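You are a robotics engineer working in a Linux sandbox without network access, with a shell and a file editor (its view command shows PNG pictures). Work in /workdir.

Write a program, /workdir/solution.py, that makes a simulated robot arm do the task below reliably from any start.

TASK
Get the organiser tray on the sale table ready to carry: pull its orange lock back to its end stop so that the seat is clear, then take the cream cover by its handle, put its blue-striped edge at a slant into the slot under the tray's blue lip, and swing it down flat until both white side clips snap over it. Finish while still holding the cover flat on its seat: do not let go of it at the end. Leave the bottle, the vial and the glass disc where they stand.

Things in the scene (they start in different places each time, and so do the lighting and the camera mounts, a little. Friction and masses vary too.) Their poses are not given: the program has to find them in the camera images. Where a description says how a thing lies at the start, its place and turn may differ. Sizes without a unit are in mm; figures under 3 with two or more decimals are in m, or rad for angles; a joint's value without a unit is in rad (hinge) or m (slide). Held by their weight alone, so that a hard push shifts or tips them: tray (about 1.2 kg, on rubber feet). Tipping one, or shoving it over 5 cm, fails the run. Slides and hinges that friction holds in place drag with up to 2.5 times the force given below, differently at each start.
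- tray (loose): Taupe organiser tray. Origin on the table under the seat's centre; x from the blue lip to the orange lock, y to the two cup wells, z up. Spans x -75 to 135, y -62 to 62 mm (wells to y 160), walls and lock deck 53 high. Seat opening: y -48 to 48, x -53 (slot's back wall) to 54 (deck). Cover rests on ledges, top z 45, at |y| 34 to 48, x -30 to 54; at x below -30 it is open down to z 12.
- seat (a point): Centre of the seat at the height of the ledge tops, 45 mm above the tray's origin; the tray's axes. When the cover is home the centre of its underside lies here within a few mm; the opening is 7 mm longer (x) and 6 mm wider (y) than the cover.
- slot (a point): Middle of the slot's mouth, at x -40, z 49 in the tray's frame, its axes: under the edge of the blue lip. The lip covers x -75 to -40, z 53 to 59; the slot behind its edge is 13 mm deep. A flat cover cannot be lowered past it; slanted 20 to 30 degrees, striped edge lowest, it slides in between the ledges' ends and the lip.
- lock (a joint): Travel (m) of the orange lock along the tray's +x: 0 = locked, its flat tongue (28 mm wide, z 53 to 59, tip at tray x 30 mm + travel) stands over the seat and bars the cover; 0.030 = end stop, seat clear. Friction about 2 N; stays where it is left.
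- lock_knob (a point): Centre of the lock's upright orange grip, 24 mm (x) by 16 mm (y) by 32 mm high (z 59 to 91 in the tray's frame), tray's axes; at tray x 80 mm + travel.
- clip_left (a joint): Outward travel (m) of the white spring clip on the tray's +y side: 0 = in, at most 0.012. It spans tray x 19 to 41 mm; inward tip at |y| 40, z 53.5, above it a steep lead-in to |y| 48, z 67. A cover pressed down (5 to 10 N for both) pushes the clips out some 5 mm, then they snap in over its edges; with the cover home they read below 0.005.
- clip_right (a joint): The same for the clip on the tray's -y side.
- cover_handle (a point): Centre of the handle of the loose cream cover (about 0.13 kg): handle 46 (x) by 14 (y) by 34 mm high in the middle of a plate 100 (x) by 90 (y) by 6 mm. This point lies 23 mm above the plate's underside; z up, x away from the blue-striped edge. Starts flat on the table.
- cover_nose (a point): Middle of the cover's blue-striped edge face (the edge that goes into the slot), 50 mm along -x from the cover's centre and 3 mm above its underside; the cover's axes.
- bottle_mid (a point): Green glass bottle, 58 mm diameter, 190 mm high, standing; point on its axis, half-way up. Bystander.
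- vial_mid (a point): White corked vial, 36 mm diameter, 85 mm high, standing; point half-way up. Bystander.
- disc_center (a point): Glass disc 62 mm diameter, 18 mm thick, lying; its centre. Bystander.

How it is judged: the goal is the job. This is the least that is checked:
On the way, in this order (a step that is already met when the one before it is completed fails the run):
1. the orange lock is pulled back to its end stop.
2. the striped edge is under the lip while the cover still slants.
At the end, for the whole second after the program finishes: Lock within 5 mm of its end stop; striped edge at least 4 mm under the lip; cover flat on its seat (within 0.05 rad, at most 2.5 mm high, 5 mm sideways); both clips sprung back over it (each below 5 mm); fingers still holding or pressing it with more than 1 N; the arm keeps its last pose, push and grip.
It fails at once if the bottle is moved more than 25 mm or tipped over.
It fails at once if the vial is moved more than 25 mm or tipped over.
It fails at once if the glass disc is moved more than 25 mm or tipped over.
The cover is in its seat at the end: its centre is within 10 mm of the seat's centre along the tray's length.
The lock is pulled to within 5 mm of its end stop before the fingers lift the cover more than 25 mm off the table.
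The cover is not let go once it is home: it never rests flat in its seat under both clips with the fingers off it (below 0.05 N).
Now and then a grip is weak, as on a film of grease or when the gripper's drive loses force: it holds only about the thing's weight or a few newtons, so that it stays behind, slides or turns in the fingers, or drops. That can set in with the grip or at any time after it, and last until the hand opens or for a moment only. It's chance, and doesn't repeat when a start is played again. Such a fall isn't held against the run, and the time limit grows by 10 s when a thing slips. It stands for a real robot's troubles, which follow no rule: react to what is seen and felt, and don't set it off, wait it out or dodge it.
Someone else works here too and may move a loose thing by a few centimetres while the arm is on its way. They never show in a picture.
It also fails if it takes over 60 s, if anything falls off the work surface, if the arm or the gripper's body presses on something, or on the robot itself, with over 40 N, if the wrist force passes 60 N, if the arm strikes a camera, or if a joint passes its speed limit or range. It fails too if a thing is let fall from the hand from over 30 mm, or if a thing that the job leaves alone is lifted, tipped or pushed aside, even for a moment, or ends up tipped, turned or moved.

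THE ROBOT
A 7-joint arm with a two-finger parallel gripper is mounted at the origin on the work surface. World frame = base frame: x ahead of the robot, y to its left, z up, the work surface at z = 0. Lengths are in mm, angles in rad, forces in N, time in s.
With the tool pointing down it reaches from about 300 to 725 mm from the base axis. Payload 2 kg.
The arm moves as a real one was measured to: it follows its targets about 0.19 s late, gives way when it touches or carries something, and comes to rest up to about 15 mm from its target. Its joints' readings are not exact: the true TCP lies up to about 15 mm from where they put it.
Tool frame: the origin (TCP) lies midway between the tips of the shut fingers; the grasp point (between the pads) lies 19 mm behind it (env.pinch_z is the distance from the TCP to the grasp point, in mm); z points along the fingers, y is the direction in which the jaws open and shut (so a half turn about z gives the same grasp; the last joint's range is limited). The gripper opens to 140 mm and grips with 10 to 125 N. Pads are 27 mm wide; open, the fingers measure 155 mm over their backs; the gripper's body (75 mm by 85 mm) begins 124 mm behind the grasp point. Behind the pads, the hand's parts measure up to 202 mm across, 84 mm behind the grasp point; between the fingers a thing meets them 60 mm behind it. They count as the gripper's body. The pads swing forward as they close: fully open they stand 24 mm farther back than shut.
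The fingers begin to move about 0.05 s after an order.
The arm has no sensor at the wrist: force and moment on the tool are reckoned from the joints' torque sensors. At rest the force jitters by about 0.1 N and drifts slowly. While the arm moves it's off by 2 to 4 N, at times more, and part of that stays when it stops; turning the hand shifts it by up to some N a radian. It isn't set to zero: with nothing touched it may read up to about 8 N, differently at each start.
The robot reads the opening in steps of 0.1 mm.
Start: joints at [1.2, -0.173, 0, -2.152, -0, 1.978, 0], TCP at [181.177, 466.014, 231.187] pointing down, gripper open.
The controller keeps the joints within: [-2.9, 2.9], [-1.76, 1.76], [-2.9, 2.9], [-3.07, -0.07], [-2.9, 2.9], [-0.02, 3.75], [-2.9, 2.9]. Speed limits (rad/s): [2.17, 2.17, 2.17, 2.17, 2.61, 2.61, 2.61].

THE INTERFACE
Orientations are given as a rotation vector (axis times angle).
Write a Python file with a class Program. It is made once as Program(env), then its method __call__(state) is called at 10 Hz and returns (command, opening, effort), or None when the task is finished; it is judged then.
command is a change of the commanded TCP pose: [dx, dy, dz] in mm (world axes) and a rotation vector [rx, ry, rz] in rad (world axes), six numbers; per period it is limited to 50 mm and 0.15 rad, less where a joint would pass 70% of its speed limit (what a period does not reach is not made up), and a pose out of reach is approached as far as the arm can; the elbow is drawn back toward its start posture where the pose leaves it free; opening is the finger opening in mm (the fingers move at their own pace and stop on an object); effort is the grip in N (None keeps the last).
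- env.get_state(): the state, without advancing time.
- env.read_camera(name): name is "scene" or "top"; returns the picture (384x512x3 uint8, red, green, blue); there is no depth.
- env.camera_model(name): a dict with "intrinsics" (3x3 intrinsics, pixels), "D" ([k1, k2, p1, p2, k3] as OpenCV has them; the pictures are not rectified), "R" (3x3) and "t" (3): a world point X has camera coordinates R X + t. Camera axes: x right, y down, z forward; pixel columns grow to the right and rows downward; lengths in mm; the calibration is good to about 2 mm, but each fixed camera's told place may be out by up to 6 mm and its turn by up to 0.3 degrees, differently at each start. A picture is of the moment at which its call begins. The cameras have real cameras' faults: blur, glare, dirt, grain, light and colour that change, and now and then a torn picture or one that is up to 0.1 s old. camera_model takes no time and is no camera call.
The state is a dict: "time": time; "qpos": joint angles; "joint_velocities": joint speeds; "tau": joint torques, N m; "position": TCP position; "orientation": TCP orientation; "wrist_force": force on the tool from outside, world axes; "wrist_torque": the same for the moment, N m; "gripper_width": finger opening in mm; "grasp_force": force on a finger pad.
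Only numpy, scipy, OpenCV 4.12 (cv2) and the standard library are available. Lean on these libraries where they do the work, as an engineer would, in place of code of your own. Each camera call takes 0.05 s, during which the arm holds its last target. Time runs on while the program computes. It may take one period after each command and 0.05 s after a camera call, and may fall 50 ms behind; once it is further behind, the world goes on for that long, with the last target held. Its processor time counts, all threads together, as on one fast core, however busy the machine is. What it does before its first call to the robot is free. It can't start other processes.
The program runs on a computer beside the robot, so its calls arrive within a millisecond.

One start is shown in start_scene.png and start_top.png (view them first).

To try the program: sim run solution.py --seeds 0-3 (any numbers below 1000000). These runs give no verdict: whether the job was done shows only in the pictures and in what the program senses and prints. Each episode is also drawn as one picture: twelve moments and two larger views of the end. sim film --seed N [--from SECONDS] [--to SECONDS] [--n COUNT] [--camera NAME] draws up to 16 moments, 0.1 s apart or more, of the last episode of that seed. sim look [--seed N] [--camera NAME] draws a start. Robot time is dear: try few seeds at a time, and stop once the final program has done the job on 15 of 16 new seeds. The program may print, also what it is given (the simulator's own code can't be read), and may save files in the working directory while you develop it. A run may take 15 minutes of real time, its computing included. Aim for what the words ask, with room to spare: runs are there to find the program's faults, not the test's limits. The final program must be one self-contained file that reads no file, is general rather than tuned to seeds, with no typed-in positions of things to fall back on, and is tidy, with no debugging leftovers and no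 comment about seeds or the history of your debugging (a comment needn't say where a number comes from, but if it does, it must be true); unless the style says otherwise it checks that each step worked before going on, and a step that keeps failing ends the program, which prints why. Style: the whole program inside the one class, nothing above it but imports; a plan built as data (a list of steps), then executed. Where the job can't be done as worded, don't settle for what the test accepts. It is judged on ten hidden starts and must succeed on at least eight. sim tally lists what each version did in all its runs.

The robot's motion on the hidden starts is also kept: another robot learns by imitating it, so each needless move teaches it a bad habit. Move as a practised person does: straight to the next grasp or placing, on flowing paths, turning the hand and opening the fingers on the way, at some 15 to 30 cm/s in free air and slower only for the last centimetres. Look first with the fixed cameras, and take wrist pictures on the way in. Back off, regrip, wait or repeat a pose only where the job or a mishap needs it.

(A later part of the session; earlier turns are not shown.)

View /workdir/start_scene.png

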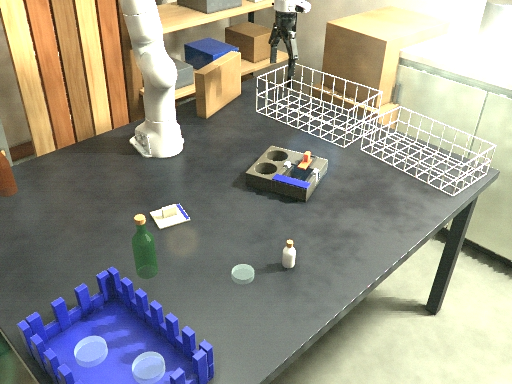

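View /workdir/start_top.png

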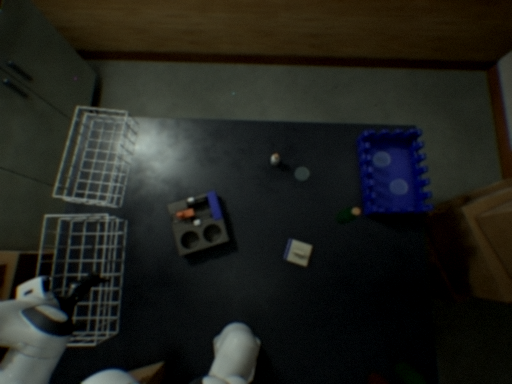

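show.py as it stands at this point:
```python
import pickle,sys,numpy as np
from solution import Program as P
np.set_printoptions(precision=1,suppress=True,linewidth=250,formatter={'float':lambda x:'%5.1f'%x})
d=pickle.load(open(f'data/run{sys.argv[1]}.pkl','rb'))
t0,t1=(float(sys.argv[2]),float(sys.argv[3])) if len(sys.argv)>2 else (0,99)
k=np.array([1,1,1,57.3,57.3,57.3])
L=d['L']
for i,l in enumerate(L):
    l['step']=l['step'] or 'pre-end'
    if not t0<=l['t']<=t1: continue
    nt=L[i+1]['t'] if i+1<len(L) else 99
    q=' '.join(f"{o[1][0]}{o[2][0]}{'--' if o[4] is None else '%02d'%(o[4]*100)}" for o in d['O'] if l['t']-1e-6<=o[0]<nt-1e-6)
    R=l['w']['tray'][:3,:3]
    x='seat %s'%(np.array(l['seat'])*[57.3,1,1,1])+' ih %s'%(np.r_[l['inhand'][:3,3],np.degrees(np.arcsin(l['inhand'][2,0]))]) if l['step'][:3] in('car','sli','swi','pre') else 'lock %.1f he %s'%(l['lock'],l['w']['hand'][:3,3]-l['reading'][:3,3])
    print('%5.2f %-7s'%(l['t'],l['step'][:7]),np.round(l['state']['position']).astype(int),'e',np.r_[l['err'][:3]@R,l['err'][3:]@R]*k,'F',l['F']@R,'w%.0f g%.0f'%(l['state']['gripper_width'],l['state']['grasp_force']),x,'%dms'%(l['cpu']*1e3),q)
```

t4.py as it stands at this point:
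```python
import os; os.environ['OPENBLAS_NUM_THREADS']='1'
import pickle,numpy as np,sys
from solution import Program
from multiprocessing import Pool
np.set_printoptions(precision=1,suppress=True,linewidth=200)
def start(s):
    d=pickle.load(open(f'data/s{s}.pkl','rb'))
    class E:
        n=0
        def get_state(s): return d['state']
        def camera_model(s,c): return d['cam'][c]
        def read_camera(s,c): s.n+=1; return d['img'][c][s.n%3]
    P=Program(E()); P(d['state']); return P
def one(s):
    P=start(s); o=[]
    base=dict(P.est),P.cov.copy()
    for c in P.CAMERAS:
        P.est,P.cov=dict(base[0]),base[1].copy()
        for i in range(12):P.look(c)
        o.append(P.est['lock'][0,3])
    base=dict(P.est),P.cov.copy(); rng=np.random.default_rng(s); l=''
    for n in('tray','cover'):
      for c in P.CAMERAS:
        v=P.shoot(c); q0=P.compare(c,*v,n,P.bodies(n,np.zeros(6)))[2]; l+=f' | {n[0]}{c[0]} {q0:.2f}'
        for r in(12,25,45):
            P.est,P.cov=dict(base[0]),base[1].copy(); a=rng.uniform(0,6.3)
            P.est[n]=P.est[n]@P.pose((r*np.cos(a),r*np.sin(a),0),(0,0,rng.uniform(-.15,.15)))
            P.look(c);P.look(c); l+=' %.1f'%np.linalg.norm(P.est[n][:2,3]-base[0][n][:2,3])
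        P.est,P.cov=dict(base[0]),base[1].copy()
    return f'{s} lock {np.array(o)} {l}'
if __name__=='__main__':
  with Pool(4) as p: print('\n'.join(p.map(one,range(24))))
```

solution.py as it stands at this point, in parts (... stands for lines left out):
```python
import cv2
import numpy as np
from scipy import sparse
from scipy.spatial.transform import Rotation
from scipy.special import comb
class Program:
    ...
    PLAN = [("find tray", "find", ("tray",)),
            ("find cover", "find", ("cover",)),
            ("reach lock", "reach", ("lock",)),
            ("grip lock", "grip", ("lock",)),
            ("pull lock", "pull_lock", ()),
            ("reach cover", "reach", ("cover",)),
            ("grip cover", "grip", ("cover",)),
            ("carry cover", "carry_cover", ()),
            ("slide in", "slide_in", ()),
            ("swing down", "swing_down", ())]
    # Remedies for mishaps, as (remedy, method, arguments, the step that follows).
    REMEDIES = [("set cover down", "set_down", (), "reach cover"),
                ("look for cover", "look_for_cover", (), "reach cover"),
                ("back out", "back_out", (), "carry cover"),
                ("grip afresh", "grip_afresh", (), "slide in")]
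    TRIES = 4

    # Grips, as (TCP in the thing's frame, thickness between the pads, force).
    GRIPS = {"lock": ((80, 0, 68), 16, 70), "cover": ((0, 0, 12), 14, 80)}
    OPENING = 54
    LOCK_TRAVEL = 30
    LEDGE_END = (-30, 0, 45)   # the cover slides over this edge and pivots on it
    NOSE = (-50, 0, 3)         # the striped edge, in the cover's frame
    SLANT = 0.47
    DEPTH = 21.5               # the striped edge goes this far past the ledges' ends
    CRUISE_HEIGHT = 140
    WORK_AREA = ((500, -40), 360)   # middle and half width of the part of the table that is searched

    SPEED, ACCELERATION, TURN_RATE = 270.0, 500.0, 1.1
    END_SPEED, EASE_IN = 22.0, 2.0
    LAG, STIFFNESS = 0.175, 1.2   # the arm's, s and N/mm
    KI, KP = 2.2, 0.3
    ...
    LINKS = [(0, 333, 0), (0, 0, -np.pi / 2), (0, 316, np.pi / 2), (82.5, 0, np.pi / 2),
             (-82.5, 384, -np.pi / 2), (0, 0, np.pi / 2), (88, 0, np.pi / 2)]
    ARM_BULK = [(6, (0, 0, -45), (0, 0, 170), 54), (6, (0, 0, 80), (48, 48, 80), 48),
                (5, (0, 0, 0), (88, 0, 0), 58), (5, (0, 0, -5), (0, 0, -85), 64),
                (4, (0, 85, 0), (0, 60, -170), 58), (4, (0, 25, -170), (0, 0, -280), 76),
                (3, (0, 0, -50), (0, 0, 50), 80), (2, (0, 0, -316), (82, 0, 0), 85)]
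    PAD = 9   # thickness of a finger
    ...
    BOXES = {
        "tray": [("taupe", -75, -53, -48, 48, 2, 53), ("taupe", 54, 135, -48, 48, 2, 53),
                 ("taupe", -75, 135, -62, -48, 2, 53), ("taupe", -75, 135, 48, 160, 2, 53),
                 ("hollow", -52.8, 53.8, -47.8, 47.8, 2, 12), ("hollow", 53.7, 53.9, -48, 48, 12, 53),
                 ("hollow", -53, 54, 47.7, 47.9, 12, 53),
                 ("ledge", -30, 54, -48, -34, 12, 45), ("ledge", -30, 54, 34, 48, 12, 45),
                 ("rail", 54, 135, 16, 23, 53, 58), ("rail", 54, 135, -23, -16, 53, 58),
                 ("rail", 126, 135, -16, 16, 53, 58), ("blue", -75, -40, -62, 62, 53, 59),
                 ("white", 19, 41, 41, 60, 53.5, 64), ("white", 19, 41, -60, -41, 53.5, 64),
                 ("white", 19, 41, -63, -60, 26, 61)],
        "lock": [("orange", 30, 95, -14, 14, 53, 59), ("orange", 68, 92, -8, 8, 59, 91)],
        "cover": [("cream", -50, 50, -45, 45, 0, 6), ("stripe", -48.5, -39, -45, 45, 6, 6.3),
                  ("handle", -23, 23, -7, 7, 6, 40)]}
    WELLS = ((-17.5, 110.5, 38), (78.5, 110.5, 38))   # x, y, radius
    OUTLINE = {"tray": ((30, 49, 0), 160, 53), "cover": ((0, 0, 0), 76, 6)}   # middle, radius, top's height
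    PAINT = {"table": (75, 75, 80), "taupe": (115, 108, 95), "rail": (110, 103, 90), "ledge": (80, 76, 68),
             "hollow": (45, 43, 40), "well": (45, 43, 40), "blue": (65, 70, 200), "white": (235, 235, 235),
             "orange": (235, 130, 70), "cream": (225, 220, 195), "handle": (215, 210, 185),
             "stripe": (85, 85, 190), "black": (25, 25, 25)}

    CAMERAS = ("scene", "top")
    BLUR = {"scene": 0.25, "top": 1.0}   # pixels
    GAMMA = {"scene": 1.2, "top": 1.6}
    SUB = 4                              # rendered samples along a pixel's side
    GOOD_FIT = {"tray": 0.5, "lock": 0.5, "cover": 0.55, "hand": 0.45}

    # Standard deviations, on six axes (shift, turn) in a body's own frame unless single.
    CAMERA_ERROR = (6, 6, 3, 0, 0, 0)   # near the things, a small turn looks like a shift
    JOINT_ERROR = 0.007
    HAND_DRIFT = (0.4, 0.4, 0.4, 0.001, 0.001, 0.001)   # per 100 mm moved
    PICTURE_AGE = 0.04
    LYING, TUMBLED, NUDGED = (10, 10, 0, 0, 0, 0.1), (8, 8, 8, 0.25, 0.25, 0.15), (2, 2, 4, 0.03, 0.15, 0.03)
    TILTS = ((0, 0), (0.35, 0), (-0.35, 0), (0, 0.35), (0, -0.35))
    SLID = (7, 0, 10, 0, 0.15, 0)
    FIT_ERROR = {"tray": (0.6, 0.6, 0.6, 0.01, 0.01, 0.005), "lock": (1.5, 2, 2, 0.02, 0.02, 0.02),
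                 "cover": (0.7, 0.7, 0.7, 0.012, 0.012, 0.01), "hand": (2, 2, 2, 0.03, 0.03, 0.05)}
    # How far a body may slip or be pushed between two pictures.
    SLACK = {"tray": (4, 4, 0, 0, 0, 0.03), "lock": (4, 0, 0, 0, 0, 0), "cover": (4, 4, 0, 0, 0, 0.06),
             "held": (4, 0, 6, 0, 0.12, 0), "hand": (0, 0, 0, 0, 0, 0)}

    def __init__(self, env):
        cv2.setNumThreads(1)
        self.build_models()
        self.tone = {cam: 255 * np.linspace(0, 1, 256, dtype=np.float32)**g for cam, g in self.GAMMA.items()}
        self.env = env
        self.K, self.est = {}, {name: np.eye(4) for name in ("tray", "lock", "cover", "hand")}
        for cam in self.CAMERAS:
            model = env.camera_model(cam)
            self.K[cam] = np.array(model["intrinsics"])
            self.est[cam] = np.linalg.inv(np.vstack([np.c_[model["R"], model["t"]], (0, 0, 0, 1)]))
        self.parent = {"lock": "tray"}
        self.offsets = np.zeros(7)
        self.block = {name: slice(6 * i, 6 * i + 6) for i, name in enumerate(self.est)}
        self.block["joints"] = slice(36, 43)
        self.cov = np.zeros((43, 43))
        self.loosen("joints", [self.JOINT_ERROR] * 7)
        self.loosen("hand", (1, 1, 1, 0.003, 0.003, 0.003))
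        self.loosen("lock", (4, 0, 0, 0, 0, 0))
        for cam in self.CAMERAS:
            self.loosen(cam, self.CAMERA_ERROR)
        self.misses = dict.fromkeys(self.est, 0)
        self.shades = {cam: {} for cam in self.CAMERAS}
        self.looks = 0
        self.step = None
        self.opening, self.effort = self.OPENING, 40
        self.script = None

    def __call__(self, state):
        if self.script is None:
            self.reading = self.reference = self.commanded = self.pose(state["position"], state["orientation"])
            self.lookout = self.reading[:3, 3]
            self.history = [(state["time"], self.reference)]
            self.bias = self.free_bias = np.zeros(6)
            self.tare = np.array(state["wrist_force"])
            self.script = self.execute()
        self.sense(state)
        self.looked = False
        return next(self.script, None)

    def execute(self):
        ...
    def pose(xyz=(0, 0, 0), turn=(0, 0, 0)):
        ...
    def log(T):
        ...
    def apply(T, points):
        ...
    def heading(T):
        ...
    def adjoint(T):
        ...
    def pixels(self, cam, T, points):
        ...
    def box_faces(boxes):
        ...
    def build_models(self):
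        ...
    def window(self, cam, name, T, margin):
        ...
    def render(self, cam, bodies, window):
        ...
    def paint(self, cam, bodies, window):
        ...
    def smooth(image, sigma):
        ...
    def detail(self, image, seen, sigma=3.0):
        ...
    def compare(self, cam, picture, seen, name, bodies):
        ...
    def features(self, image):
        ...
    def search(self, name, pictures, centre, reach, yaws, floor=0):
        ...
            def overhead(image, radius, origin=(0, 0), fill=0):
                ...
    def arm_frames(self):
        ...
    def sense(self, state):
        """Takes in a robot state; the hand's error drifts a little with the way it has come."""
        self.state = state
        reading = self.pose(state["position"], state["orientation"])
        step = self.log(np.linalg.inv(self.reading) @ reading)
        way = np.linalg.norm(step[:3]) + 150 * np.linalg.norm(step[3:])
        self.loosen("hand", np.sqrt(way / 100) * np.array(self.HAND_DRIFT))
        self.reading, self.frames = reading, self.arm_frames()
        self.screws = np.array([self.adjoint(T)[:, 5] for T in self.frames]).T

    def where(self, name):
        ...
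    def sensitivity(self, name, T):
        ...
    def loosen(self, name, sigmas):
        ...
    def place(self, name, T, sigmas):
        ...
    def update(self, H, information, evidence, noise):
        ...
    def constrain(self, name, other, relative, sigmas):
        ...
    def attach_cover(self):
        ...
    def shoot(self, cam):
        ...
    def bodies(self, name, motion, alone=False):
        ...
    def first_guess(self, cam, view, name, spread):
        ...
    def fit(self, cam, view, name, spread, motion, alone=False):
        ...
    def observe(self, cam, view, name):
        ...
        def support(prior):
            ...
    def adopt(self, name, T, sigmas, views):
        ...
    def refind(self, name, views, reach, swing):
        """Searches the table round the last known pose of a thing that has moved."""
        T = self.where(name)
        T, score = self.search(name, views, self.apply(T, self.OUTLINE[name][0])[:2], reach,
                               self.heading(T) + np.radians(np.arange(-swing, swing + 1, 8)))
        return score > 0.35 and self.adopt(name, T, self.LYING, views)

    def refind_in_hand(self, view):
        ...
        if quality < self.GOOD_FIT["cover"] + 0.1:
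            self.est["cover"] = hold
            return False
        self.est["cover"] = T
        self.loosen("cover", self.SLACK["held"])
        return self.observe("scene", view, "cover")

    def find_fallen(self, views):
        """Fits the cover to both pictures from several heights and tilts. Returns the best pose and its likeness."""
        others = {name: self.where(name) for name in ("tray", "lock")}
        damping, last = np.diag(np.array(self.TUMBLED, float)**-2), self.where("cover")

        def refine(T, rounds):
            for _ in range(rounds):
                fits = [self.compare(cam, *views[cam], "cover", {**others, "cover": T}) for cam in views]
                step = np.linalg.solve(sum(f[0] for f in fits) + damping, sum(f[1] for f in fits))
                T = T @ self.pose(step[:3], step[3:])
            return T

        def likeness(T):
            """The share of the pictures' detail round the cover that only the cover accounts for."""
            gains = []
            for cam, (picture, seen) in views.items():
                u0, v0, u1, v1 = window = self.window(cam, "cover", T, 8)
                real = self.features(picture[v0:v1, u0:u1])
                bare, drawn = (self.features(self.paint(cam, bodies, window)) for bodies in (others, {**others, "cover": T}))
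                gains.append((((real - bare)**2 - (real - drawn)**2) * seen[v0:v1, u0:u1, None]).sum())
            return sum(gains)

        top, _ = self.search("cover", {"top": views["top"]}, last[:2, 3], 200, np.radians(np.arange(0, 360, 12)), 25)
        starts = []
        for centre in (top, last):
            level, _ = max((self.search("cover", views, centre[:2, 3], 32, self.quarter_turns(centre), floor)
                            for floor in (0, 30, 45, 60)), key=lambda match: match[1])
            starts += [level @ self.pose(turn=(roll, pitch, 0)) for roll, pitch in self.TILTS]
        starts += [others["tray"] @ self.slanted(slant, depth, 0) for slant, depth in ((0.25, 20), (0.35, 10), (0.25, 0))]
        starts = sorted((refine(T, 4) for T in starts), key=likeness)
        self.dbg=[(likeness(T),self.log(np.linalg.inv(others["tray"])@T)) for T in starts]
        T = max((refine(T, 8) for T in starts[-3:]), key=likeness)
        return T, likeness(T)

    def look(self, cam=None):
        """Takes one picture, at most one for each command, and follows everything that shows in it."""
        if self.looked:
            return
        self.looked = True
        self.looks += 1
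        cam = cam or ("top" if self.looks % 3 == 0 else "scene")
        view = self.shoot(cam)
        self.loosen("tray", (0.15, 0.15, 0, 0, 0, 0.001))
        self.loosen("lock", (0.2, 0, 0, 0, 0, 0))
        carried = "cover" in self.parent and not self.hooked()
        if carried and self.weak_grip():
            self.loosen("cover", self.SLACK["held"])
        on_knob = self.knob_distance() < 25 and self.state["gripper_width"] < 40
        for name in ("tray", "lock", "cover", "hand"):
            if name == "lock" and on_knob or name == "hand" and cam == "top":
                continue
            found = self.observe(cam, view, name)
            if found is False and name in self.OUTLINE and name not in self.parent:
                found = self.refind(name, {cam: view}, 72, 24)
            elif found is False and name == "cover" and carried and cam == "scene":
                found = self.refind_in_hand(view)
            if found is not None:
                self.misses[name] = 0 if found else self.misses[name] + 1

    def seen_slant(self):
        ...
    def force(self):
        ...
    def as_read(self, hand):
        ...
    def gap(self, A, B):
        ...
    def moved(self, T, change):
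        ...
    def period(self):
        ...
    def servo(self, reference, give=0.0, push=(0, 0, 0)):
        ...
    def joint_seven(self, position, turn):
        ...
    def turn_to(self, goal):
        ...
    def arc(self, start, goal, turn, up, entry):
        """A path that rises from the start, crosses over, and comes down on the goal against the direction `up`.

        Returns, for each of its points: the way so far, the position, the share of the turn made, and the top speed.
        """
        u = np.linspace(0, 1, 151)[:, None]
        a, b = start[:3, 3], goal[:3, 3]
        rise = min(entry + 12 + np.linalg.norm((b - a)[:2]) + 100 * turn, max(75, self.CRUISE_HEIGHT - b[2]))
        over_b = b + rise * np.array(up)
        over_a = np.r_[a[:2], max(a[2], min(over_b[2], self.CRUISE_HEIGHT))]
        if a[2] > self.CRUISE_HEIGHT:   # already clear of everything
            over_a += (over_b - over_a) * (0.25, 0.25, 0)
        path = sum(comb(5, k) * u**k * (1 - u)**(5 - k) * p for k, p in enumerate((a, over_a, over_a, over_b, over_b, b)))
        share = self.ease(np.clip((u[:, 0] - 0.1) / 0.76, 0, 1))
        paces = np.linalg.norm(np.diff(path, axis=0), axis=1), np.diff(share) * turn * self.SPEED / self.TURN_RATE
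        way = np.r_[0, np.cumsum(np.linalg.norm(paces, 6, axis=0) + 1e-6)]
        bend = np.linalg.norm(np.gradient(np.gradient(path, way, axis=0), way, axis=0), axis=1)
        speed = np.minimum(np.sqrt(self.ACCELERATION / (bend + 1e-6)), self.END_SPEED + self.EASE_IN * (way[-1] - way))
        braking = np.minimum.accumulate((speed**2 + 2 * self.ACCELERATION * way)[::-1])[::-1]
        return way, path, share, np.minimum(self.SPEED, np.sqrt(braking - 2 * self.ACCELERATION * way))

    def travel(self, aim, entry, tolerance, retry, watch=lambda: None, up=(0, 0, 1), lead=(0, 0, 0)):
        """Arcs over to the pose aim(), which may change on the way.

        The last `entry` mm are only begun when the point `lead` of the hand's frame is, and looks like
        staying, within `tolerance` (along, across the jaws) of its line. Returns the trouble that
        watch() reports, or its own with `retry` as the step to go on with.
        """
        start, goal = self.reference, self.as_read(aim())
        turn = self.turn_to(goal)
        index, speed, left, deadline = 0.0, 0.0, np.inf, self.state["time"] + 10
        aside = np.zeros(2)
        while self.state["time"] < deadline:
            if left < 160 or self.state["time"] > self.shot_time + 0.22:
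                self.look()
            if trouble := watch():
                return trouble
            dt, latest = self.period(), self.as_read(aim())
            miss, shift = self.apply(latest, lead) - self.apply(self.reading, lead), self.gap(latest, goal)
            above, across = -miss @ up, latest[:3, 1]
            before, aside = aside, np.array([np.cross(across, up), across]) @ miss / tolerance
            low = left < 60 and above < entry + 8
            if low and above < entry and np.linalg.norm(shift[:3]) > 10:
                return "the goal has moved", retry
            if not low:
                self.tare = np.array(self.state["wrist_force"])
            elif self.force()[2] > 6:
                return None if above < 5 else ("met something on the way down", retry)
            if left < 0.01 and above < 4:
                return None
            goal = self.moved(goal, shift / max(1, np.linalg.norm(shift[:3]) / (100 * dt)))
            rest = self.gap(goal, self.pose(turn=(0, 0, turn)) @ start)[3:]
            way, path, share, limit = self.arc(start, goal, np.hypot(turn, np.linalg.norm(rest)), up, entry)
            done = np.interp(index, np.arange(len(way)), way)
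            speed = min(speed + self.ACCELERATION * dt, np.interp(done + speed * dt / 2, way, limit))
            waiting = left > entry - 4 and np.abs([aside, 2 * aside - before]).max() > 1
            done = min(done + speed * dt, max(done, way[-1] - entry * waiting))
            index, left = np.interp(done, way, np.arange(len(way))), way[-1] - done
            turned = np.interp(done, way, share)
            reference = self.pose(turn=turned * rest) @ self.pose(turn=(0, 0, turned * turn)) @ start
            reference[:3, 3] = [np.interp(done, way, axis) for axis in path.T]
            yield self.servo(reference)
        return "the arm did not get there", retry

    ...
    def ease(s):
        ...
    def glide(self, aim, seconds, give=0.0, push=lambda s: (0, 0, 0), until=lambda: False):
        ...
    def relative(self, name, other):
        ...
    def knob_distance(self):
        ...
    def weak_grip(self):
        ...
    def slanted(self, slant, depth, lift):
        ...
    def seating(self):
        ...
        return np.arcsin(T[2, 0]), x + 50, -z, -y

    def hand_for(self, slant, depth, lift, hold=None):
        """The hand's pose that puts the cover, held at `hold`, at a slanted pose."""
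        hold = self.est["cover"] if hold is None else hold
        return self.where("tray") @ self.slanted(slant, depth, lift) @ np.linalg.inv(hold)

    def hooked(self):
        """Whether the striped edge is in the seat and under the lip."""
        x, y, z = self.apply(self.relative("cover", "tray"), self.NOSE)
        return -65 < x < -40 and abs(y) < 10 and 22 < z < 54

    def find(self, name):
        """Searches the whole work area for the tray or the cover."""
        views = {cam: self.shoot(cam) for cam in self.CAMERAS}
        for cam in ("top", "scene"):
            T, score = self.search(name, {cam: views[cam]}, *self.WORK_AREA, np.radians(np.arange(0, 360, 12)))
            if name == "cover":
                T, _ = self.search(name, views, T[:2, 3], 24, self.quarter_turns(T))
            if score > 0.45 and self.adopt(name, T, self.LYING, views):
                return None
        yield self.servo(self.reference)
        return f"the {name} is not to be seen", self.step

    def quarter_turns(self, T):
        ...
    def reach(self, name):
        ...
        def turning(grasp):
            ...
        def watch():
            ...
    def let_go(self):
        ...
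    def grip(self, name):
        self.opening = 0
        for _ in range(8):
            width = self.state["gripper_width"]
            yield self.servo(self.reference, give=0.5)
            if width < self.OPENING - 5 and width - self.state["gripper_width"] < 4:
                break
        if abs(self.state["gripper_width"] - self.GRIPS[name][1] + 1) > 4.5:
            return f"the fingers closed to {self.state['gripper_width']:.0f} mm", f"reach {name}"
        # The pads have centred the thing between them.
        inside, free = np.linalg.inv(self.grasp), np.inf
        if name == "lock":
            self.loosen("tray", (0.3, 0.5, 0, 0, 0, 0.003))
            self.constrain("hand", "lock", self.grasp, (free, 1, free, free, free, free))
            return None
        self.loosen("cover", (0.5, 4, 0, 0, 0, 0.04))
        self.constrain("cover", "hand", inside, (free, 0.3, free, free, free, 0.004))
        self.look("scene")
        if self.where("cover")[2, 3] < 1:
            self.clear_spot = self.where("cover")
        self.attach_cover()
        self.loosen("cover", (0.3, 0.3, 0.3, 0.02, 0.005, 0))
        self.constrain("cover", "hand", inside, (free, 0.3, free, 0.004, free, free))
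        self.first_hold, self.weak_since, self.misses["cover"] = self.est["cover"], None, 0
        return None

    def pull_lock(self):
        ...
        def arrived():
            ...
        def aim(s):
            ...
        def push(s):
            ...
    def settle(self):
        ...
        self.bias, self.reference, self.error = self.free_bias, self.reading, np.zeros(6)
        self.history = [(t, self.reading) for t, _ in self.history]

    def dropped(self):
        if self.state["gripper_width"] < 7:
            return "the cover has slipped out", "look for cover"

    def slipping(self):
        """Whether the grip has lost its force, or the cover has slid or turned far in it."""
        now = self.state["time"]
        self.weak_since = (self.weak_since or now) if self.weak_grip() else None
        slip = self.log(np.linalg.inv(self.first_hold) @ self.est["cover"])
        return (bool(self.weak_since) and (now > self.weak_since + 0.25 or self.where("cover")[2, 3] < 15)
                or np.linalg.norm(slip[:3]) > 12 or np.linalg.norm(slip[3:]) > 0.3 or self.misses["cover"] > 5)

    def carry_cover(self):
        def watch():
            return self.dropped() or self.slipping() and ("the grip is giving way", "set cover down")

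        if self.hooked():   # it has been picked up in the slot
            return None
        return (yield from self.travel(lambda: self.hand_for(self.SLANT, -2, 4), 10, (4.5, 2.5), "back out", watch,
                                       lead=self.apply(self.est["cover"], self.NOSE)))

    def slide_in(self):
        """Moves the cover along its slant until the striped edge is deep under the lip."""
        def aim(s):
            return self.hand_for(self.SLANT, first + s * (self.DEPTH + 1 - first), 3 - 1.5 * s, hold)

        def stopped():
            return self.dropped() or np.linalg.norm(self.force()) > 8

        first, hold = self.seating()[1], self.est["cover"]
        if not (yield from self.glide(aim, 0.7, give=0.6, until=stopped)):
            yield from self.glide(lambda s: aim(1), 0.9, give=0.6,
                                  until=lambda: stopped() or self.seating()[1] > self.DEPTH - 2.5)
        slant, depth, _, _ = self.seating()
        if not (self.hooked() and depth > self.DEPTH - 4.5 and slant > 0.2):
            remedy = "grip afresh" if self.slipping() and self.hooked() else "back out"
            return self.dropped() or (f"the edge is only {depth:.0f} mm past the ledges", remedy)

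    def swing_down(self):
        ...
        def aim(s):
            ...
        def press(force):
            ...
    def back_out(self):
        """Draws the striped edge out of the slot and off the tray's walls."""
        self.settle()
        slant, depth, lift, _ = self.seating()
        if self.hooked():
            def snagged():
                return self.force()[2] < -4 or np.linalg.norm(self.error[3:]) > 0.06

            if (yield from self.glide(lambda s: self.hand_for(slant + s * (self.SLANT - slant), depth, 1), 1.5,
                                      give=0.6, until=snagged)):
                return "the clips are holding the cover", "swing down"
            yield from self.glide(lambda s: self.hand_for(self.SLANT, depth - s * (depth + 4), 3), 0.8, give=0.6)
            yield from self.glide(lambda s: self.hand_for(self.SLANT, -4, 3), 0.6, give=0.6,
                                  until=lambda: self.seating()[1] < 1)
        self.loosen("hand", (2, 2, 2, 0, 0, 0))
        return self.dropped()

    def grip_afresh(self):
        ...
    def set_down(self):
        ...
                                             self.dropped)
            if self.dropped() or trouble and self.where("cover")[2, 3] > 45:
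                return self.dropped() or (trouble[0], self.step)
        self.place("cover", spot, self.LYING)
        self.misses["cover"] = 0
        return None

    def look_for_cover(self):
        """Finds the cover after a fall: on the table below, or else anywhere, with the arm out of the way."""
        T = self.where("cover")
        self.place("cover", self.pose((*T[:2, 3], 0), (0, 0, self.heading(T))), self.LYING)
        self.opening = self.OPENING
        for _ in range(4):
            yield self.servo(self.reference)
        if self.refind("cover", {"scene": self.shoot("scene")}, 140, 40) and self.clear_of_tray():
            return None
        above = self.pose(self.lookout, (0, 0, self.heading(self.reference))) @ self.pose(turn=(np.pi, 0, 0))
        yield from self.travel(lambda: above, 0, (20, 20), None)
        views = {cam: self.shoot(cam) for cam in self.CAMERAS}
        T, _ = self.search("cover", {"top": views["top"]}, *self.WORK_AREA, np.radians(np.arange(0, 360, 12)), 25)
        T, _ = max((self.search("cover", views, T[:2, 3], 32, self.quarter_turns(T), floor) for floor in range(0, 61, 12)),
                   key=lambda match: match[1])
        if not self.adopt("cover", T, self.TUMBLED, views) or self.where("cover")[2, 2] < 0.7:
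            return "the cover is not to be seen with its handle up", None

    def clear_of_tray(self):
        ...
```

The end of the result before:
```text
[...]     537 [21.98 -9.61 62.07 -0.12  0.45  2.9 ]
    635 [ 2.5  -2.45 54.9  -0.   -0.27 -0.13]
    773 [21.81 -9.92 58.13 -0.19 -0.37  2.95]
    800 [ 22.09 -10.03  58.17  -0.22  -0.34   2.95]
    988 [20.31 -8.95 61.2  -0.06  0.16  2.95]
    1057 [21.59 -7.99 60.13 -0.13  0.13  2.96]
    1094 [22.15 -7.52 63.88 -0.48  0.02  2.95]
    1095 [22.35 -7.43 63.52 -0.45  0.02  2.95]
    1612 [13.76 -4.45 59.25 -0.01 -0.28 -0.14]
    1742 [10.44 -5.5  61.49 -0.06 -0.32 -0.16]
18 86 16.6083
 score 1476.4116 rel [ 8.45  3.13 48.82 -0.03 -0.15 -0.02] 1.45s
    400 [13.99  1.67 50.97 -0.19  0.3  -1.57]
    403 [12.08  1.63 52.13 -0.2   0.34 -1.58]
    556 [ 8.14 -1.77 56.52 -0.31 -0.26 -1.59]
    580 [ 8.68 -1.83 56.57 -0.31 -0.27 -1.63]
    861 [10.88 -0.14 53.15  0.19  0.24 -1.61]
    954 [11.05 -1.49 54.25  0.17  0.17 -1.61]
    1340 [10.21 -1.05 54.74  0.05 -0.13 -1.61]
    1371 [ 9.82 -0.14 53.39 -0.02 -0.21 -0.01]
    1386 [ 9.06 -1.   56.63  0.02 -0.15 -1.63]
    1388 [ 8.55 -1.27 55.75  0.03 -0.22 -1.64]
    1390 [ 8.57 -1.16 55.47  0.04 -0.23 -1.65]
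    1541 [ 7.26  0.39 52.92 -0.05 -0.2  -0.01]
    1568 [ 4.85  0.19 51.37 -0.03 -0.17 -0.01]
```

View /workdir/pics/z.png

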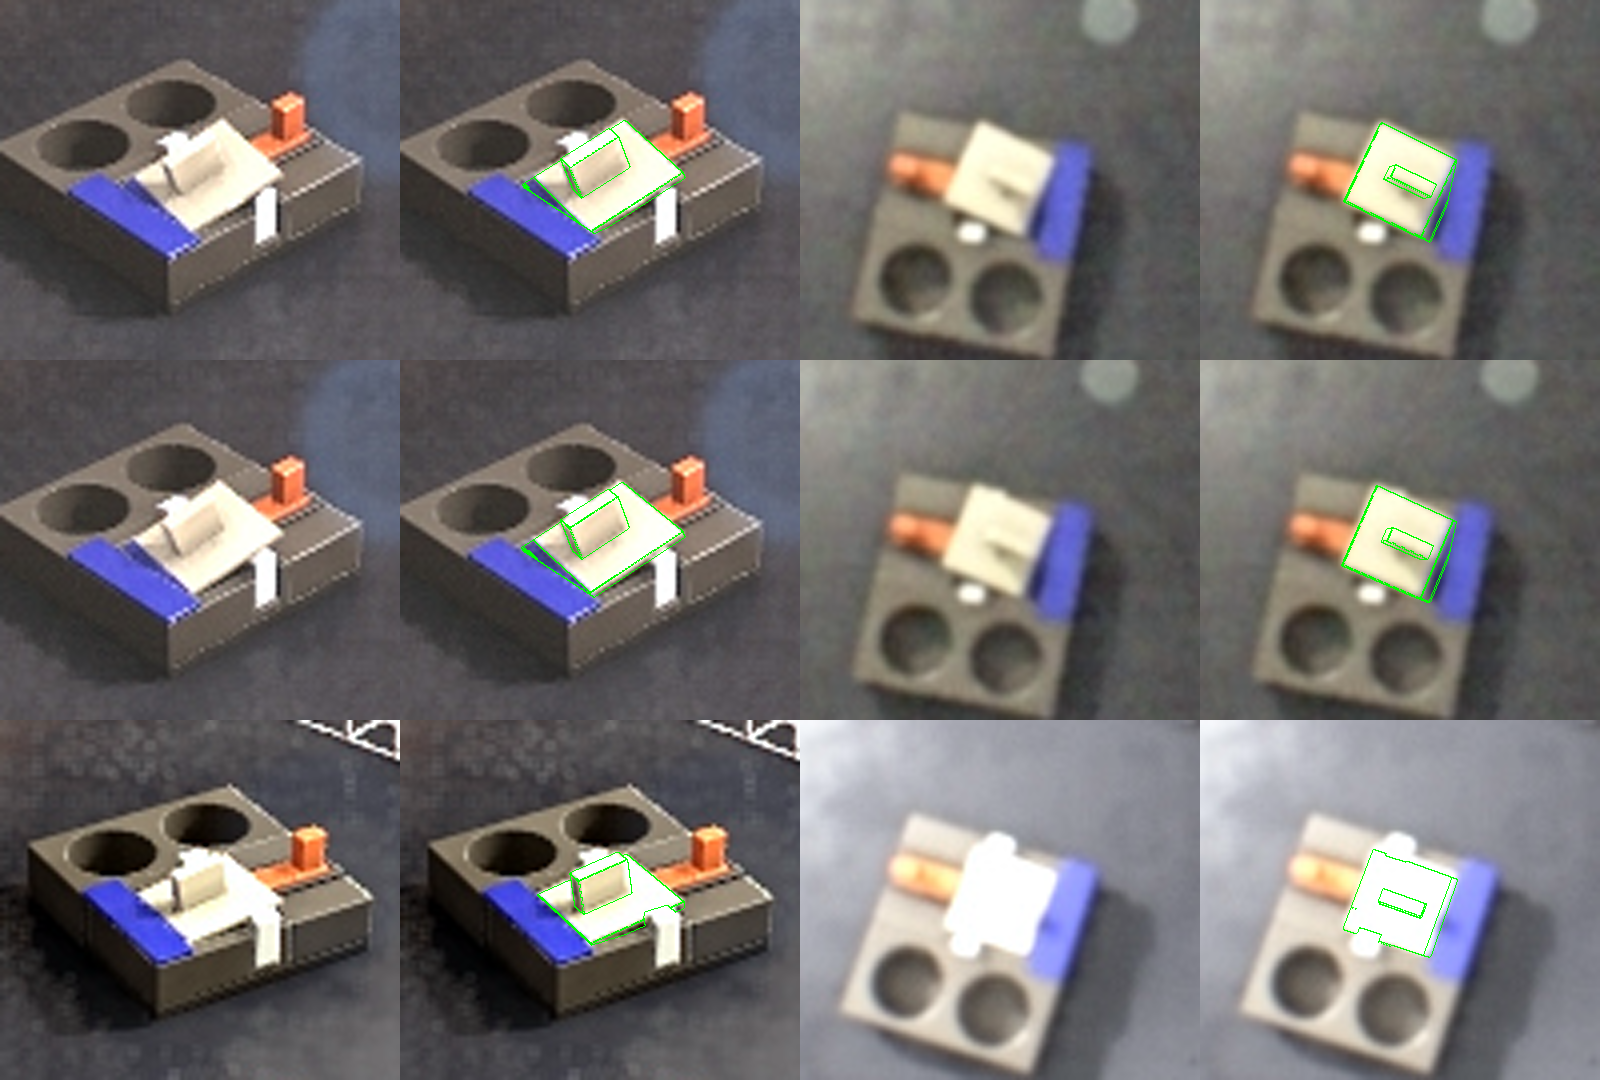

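```bash
cd /workdir && python3 - <<'E'
import pickle,numpy as np
for n in (3,4,6,7,8,9,10,11,12,13,14,15,17,19,20,21,18,16):
    L=pickle.load(open(f'data/run{n}.pkl','rb'))['L']; out=[]; prev=None
    for l in L:
        F=np.array(l['state']['wrist_force'])
        if l['step']!=prev: prev=l['step']; base=F.copy(); b0=F.copy(); m=[l['step'],0,0,0]; out.append(m); k=0
        k+=1
        if k<6: base=F.copy(); b0=F.copy()
        m[1]=max(m[1],np.linalg.norm(F-base)); m[2]=max(m[2],np.linalg.norm(F-b0)); m[3]=max(m[3],np.linalg.norm(F)); base+=0.05*(F-base)
    print(n,' | '.join('%s %.1f %.1f %.1f'%(m[0][:7],*m[1:]) for m in out if m[0] and m[0].split()[0] in('reach','carry','set','look')))
E
python3 show.py 7 7.0 8.2 | cut -c1-220 | head -30; python3 summ.py 7 | head -3
```

```text
3 reach l 2.6 2.6 2.2 | reach c 3.8 4.2 3.5 | carry c 4.3 4.6 5.0
4 reach l 2.7 2.8 6.0 | reach l 2.5 2.6 8.9 | reach c 2.6 3.5 6.8 | carry c 4.2 4.6 7.4
6 reach l 2.5 2.6 7.2 | reach c 4.7 6.1 13.3 | carry c 4.9 7.5 6.3
7 reach l 2.3 2.2 4.4 | reach c 3.8 5.0 15.1 | carry c 3.9 4.1 8.2
8 reach l 3.3 4.0 5.0 | reach c 2.4 3.1 17.9 | carry c 3.7 4.2 7.9
9 reach l 1.9 2.1 4.8 | reach c 2.8 3.1 17.4 | carry c 4.1 6.7 9.4
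10 reach l 2.2 2.7 9.2 | reach c 2.5 2.5 12.5 | carry c 0.0 0.0 8.9 | set cov 0.0 0.0 7.2 | reach c 1.9 2.0 8.1 | carry c 3.4 3.5 7.5
11 reach l 2.8 3.0 6.2 | reach c 2.7 3.0 11.3 | carry c 2.8 3.9 6.2
12 reach l 2.5 3.2 6.0 | reach c 2.8 3.3 9.3 | carry c 3.3 3.9 7.9 | set cov 5.0 6.6 8.5 | reach c 0.0 0.0 13.2 | set cov 0.0 0.0 5.3 | reach c 0.0 0.0 5.3 | set cov 0.0 0.0 4.5 | reach c 0.0 0.0 4.5 | carry c 0.0 0.0 5.5
13 reach l 2.8 2.8 10.0 | reach c 3.2 3.3 15.5 | carry c 4.7 7.2 9.9 | carry c 1.0 1.1 7.8
14 reach l 2.3 2.5 3.8 | reach c 2.8 3.1 8.3 | carry c 3.4 4.0 4.9
15 reach l 2.2 2.4 3.7 | reach c 3.6 5.0 14.7 | carry c 3.8 4.9 6.3
17 reach l 2.6 3.0 5.6 | reach c 2.5 3.2 10.2 | carry c 3.7 4.3 7.0
19 reach l 2.3 2.3 6.8 | reach c 3.7 3.9 14.9 | reach l 2.4 2.4 7.7 | reach c 3.3 3.4 20.3 | carry c 3.3 4.2 9.2
20 reach l 2.1 2.5 4.1 | reach c 3.3 3.3 15.9 | carry c 6.5 9.8 13.1
21 reach l 2.3 2.6 5.0 | reach c 3.1 3.7 10.8 | carry c 0.0 0.0 5.2 | look fo 0.0 0.0 4.8 | reach c 1.3 1.4 3.7 | carry c 4.2 5.8 4.7
18 reach l 2.1 2.2 5.0 | reach c 4.2 5.8 16.6 | carry c 5.1 5.4 6.0 | look fo 2.6 2.7 7.4 | reach c 43.3 56.7 55.8
16 reach l 2.5 2.9 4.9 | reach c 4.3 5.9 16.0 | carry c 5.9 8.7 7.5 | set cov 0.0 0.0 8.5 | look fo 3.1 3.7 8.0 | reach c 13.3 13.7 17.0 | look fo 30.3 32.7 34.5 | reach c 20.6 24.2 25.9
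 7.03 reach c [508  65 134] e [  4.5  -5.9  -0.8  -1.1  -0.4   0.1] F [  0.0   0.0   0.0] w54 g0 lock 30.4 he [ -2.4   0.7  -4.3] 67ms st79 sl66 sc88 sh87
 7.17 reach c [501  31 132] e [  2.9  -4.7  -1.7  -0.5  -0.1  -0.1] F [  0.0   0.0   0.0] w54 g0 lock 30.0 he [ -2.4   0.8  -4.2] 35ms tt82 tl82 tc88
 7.33 reach c [494   0 127] e [  3.1  -3.6  -1.9  -0.2   0.2   0.3] F [  0.0   0.0   0.0] w54 g0 lock 30.3 he [ -2.7   0.8  -3.9] 58ms st78 sl64 sc88 sh83
 7.47 reach c [487 -32 118] e [  1.6  -2.9  -1.8   0.1   0.3   0.2] F [  0.0   0.0   0.0] w54 g0 lock 30.5 he [ -2.5   1.5  -4.0] 56ms st76 sl66 sc88 sh90
 7.62 reach c [480 -58 107] e [  1.5  -4.6  -3.8   0.3   0.4   0.1] F [  0.0   0.0   0.0] w54 g0 lock 30.2 he [ -2.4   1.5  -4.0] 36ms tt89 tl81 tc--
 7.78 reach c [474 -75  91] e [  1.9  -5.8  -6.4   0.5   0.2   0.0] F [  0.0   0.0   0.0] w54 g0 lock 30.5 he [ -2.6   2.1  -4.0] 67ms st75 sl64 sc88 sh77
 7.92 reach c [472 -83  72] e [  3.0  -5.8  -5.7   0.5  -0.4   0.0] F [  0.0   0.0   0.0] w54 g0 lock 30.5 he [ -2.8   2.6  -3.9] 56ms st76 sl73 sc85 sh83
 8.07 reach c [473 -86  53] e [  2.8  -4.4  -2.0   0.2  -0.7   0.7] F [  0.0  -1.5  -0.4] w54 g0 lock 30.2 he [ -2.9   2.6  -3.9] 36ms tt90 tl84 tc--
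== 7 griploc@3.8 pullloc@4.2 reachco@5.4 gripcov@8.7 carryco@9.1 slidein@12.3 swingdo@13.2 END@15.0
  knob [ 1.8 -0.3 -1.5] -> [ 2.2 -0.1 -1.9] he [-3.  -0.2 -4.1] lock 1.7 end 30.0 later 30.3 tray moved 1.0 maxF 14.3
  inhand [-0.3  0.  13.9] he [-4.9  3.3 -3.4]
```

```bash
cd /workdir && python3 - <<'E'
s=open('solution.py').read()
def rep(a,b,n=1):
    global s
    assert s.count(a)==n,(a,s.count(a)); s=s.replace(a,b)
def cut(a,b,new):
    global s
    i=s.index(a); j=s.index(b,i) if b else len(s); s=s[:i]+new+s[j:]
cut('    def find_fallen(','    def look(self','''    def find_fallen(self, views):
        """Fits the cover to both pictures from several heights and tilts. Returns the best pose and its likeness."""
        others = {name: self.where(name) for name in ("tray", "lock")}
        damping = np.diag(np.array(self.TUMBLED, float)**-2)

        def refine(T, rounds):
            for _ in range(rounds):
                fits = [self.compare(cam, *views[cam], "cover", {**others, "cover": T}) for cam in views]
                step = np.linalg.solve(sum(f[0] for f in fits) + damping, sum(f[1] for f in fits))
                T = T @ self.pose(step[:3], step[3:])
            return T

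        def likeness(T):
            """How much better the pictures are matched with the cover than without it."""
            gain = 0
            for cam, (picture, seen) in views.items():
                u0, v0, u1, v1 = window = self.window(cam, "cover", T, 8)
                real = self.features(picture[v0:v1, u0:u1])
                bare, full = (self.features(self.paint(cam, bodies, window))
                              for bodies in (others, {**others, "cover": T}))
                gain += (((real - bare)**2 - (real - full)**2) * seen[v0:v1, u0:u1, None]).sum()
            return gain

        T, _ = self.search("cover", {"top": views["top"]}, self.where("cover")[:2, 3], 200, self.ALL_ROUND, 25)
        T, _ = max((self.search("cover", views, T[:2, 3], 32, self.quarter_turns(T), floor)
                    for floor in (0, 30, 45, 60)), key=lambda match: match[1])
        starts = [T @ self.pose(turn=(*tilt, 0)) for tilt in self.TILTS] + [others["tray"] @ self.slanted(0.3, 10, 0)]
        T = max((refine(T, 4) for T in starts), key=likeness)
        T = max((refine(T @ self.pose(turn=(0, 0, k * np.pi / 2)), 6) for k in range(4)), key=likeness)
        return T, likeness(T)

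''')
rep('np.radians(np.arange(0, 360, 12)))\n            if name','self.ALL_ROUND)\n            if name')
rep('''        return score > 0.35 and self.adopt(name, T, self.LYING, views)''',
'''        return score > 0.35 and (name == "tray" or self.clear_of_tray(T)) and self.adopt(name, T, self.LYING, views)''')
rep('''            if found is False and name in self.OUTLINE and name not in self.parent:''',
'''            if found is False and name in self.OUTLINE and name not in self.parent and self.where(name)[2, 3] < 10:''')
rep('''        if self.looked:
            return''','''        if self.looked or self.lost:
            return''')
rep('''        aside = np.zeros(2)
        while self.state["time"] < deadline:''','''        aside = np.zeros(2)
        while self.state["time"] < began + 10:''')
rep('index, speed, left, deadline = 0.0, 0.0, np.inf, self.state["time"] + 10','index, speed, left, began = 0.0, 0.0, np.inf, self.state["time"]')
rep('''                return trouble
            dt, latest''','''                return trouble
            if self.state["time"] < began + 0.7:   # the last step's push is dying away
                calm = np.array(self.state["wrist_force"])
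            elif np.linalg.norm(self.state["wrist_force"] - calm) > 15:
                self.settle()
                return "bumped into something", retry
            dt, latest''')
rep('''        over_b = b + rise * np.array(up)''','''        over_b = b + rise * np.array(up) * (b[2] < self.CRUISE_HEIGHT)''')
cut('    def hooked(','    def find(','''    def hooked(self, places=(0,)):
        """Whether the striped edge is in the seat and under the lip, at any of these places along it."""
        edge = np.add(self.NOSE, np.outer(places, (0, 1, 0)))
        x, y, z = self.apply(self.relative("cover", "tray"), edge).T
        return any((-65 < x) & (x < -40) & (abs(y - places) < 14) & (22 < z) & (z < 54))

    def over_seat(self):
        return np.linalg.norm(self.relative("cover", "tray")[:2, 3]) < 45

    def clear_of_tray(self, T, margin=40):
        x, y, _ = self.apply(np.linalg.inv(self.where("tray")), T[:3, 3])
        return not (-75 - margin < x < 135 + margin and -62 - margin < y < 160 + margin)

''')
cut('    def slipping(','    def slide_in','''    def slid(self):
        """Whether the cover has slid or turned far between the pads."""
        slip = self.log(np.linalg.inv(self.first_hold) @ self.est["cover"])
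        return np.linalg.norm(slip[:3]) > 12 or np.linalg.norm(slip[3:]) > 0.3 or self.misses["cover"] > 5

    def slipping(self):
        """Whether the grip has lost its force, or the cover has slid."""
        weak = self.weak_grip() and (self.state["time"] > self.firm_time + 0.35 or self.where("cover")[2, 3] < 15)
        return weak or self.slid()

    def carry_cover(self):
        """Brings the cover, slanted, to the mouth of the slot."""
        def watch():
            if self.over_seat():   # the seat is the nearest place to put it down
                return self.dropped() or self.slid() and ("the cover has slid in the grip", "rest cover")
            return self.dropped() or self.slipping() and ("the grip is giving way", "set cover down")

        if self.hooked():   # it has been picked up in the slot
            return None
        if self.hooked(self.CORNERS):
            return "a corner is caught under the lip", "back out"
        return (yield from self.travel(lambda: self.hand_for(self.SLANT, -2, 4), 10, (4.5, 2.5), "back out", watch,
                                       lead=self.apply(self.est["cover"], self.NOSE)))

''')
rep('''            remedy = "grip afresh" if self.slipping() and self.hooked() else "back out"
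''','''            remedy = "back out" if not self.slipping() else "grip afresh" if self.hooked() else "rest cover"
''')
rep('''        if self.hooked():
            def snagged():''','''        if self.hooked(self.CORNERS):
            def snagged():''')
rep('''                return "the clips are holding the cover", "swing down"''','''                return "the cover is held down", "swing down" if self.hooked() else "rest cover"''')
rep('self.first_hold, self.weak_since, self.misses["cover"] = self.est["cover"], None, 0','self.first_hold, self.firm_time, self.misses["cover"] = self.est["cover"], self.state["time"], 0')
rep('''        self.state = state
        reading =''','''        self.state = state
        if not self.weak_grip():
            self.firm_time = state["time"]
        reading =''')
cut('    def look_for_cover',None,'''    def rest_on_tray(self):
        """Lowers the slipping cover until the tray bears it."""
        self.settle()
        hand, drop = self.where("hand"), max(0, self.where("cover")[2, 3] - 58)
        yield from self.glide(lambda s: self.pose((0, 0, -s * drop)) @ hand, 0.3 + drop / 60, give=0.6,
                              until=lambda: self.dropped() or self.force()[2] > 4)
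        self.settle()

    def look_for_cover(self):
        """Finds the loose cover: on the table below the hand, or else anywhere near, with the arm out of the way."""
        T = self.where("cover")
        self.place("cover", self.pose((*T[:2, 3], 0), (0, 0, self.heading(T))), self.LYING)
        self.opening = self.OPENING
        for _ in range(4):
            yield self.servo(self.reference)
        if self.clear_of_tray(T, 70) and self.refind("cover", {"scene": self.shoot("scene")}, 140, 40):
            return None
        self.lost = True
        aside = self.pose(self.lookout, (0, 0, self.heading(self.reference))) @ self.pose(turn=(np.pi, 0, 0))
        if trouble := (yield from self.travel(lambda: aside, 0, (30, 30), self.step)):
            return trouble
        self.lost = False
        views = {cam: self.shoot(cam) for cam in self.CAMERAS}
        T, likeness = self.find_fallen(views)
        if likeness < 600 or T[2, 2] < 0.75 or not self.adopt("cover", T, self.NUDGED, views):
            return "the cover is not to be seen with its handle up", None
        return None
''')
rep('''                ("look for cover",''','''                ("rest cover", "rest_on_tray", (), "look for cover"),
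                ("look for cover",''')
rep('''    SLANT = 0.47''','''    CORNERS = (-45, 45)        # its ends' y
    SLANT = 0.47''')
rep('''    TILTS = ((0, 0), (0.35, 0), (-0.35, 0), (0, 0.35), (0, -0.35))
''','')
rep('''    GOOD_FIT = {"tray": 0.5, "lock": 0.5, "cover": 0.55, "hand": 0.45}
''','''    GOOD_FIT = {"tray": 0.5, "lock": 0.5, "cover": 0.55, "hand": 0.45}
    ALL_ROUND = np.radians(np.arange(0, 360, 12))                    # headings tried in a search
    TILTS = ((0, 0), (0.35, 0), (-0.35, 0), (0, 0.35), (0, -0.35))   # tried on a fallen cover
''')
rep('''        self.looks = 0
        self.step = None
''','''        self.looks, self.looked, self.lost = 0, False, False
        self.step = self.grasp = self.first_hold = self.clear_spot = None
        self.firm_time = self.shot_time = 0.0
''')
rep('self.bias = self.free_bias = np.zeros(6)','self.bias = self.free_bias = self.error = np.zeros(6)')
open('solution.py','w').write(s)
E
python3 fall.py 16 18
cat > t5.py <<'E'
import os; os.environ['OPENBLAS_NUM_THREADS']='1'
exec(open('t4.py').read()) if 0 else None
E
cat t4.py
```

```text
16 91 18.3167
 score 1685.8202 rel [ 9.17 -8.63 60.34 -0.03 -0.31 -0.2 ] 0.78s
16 132 27.2167
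 score 1760.1975 rel [11.1  -5.97 61.06 -0.05 -0.3  -0.18] 0.90s
18 86 16.6083
 score 1481.6743 rel [ 8.43  2.94 48.92 -0.03 -0.16 -0.02] 0.86s
import os; os.environ['OPENBLAS_NUM_THREADS']='1'
import pickle,numpy as np,sys
from solution import Program
from multiprocessing import Pool
np.set_printoptions(precision=1,suppress=True,linewidth=200)
def start(s):
    d=pickle.load(open(f'data/s{s}.pkl','rb'))
    class E:
        n=0
        def get_state(s): return d['state']
        def camera_model(s,c): return d['cam'][c]
        def read_camera(s,c): s.n+=1; return d['img'][c][s.n%3]
    P=Program(E()); P(d['state']); return P
def one(s):
    P=start(s); o=[]
    base=dict(P.est),P.cov.copy()
    for c in P.CAMERAS:
        P.est,P.cov=dict(base[0]),base[1].copy()
        for i in range(12):P.look(c)
        o.append(P.est['lock'][0,3])
    base=dict(P.est),P.cov.copy(); rng=np.random.default_rng(s); l=''
    for n in('tray','cover'):
      for c in P.CAMERAS:
        v=P.shoot(c); q0=P.compare(c,*v,n,P.bodies(n,np.zeros(6)))[2]; l+=f' | {n[0]}{c[0]} {q0:.2f}'
        for r in(12,25,45):
            P.est,P.cov=dict(base[0]),base[1].copy(); a=rng.uniform(0,6.3)
            P.est[n]=P.est[n]@P.pose((r*np.cos(a),r*np.sin(a),0),(0,0,rng.uniform(-.15,.15)))
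            P.look(c);P.look(c); l+=' %.1f'%np.linalg.norm(P.est[n][:2,3]-base[0][n][:2,3])
        P.est,P.cov=dict(base[0]),base[1].copy()
    return f'{s} lock {np.array(o)} {l}'
if __name__=='__main__':
  with Pool(4) as p: print('\n'.join(p.map(one,range(24))))
```

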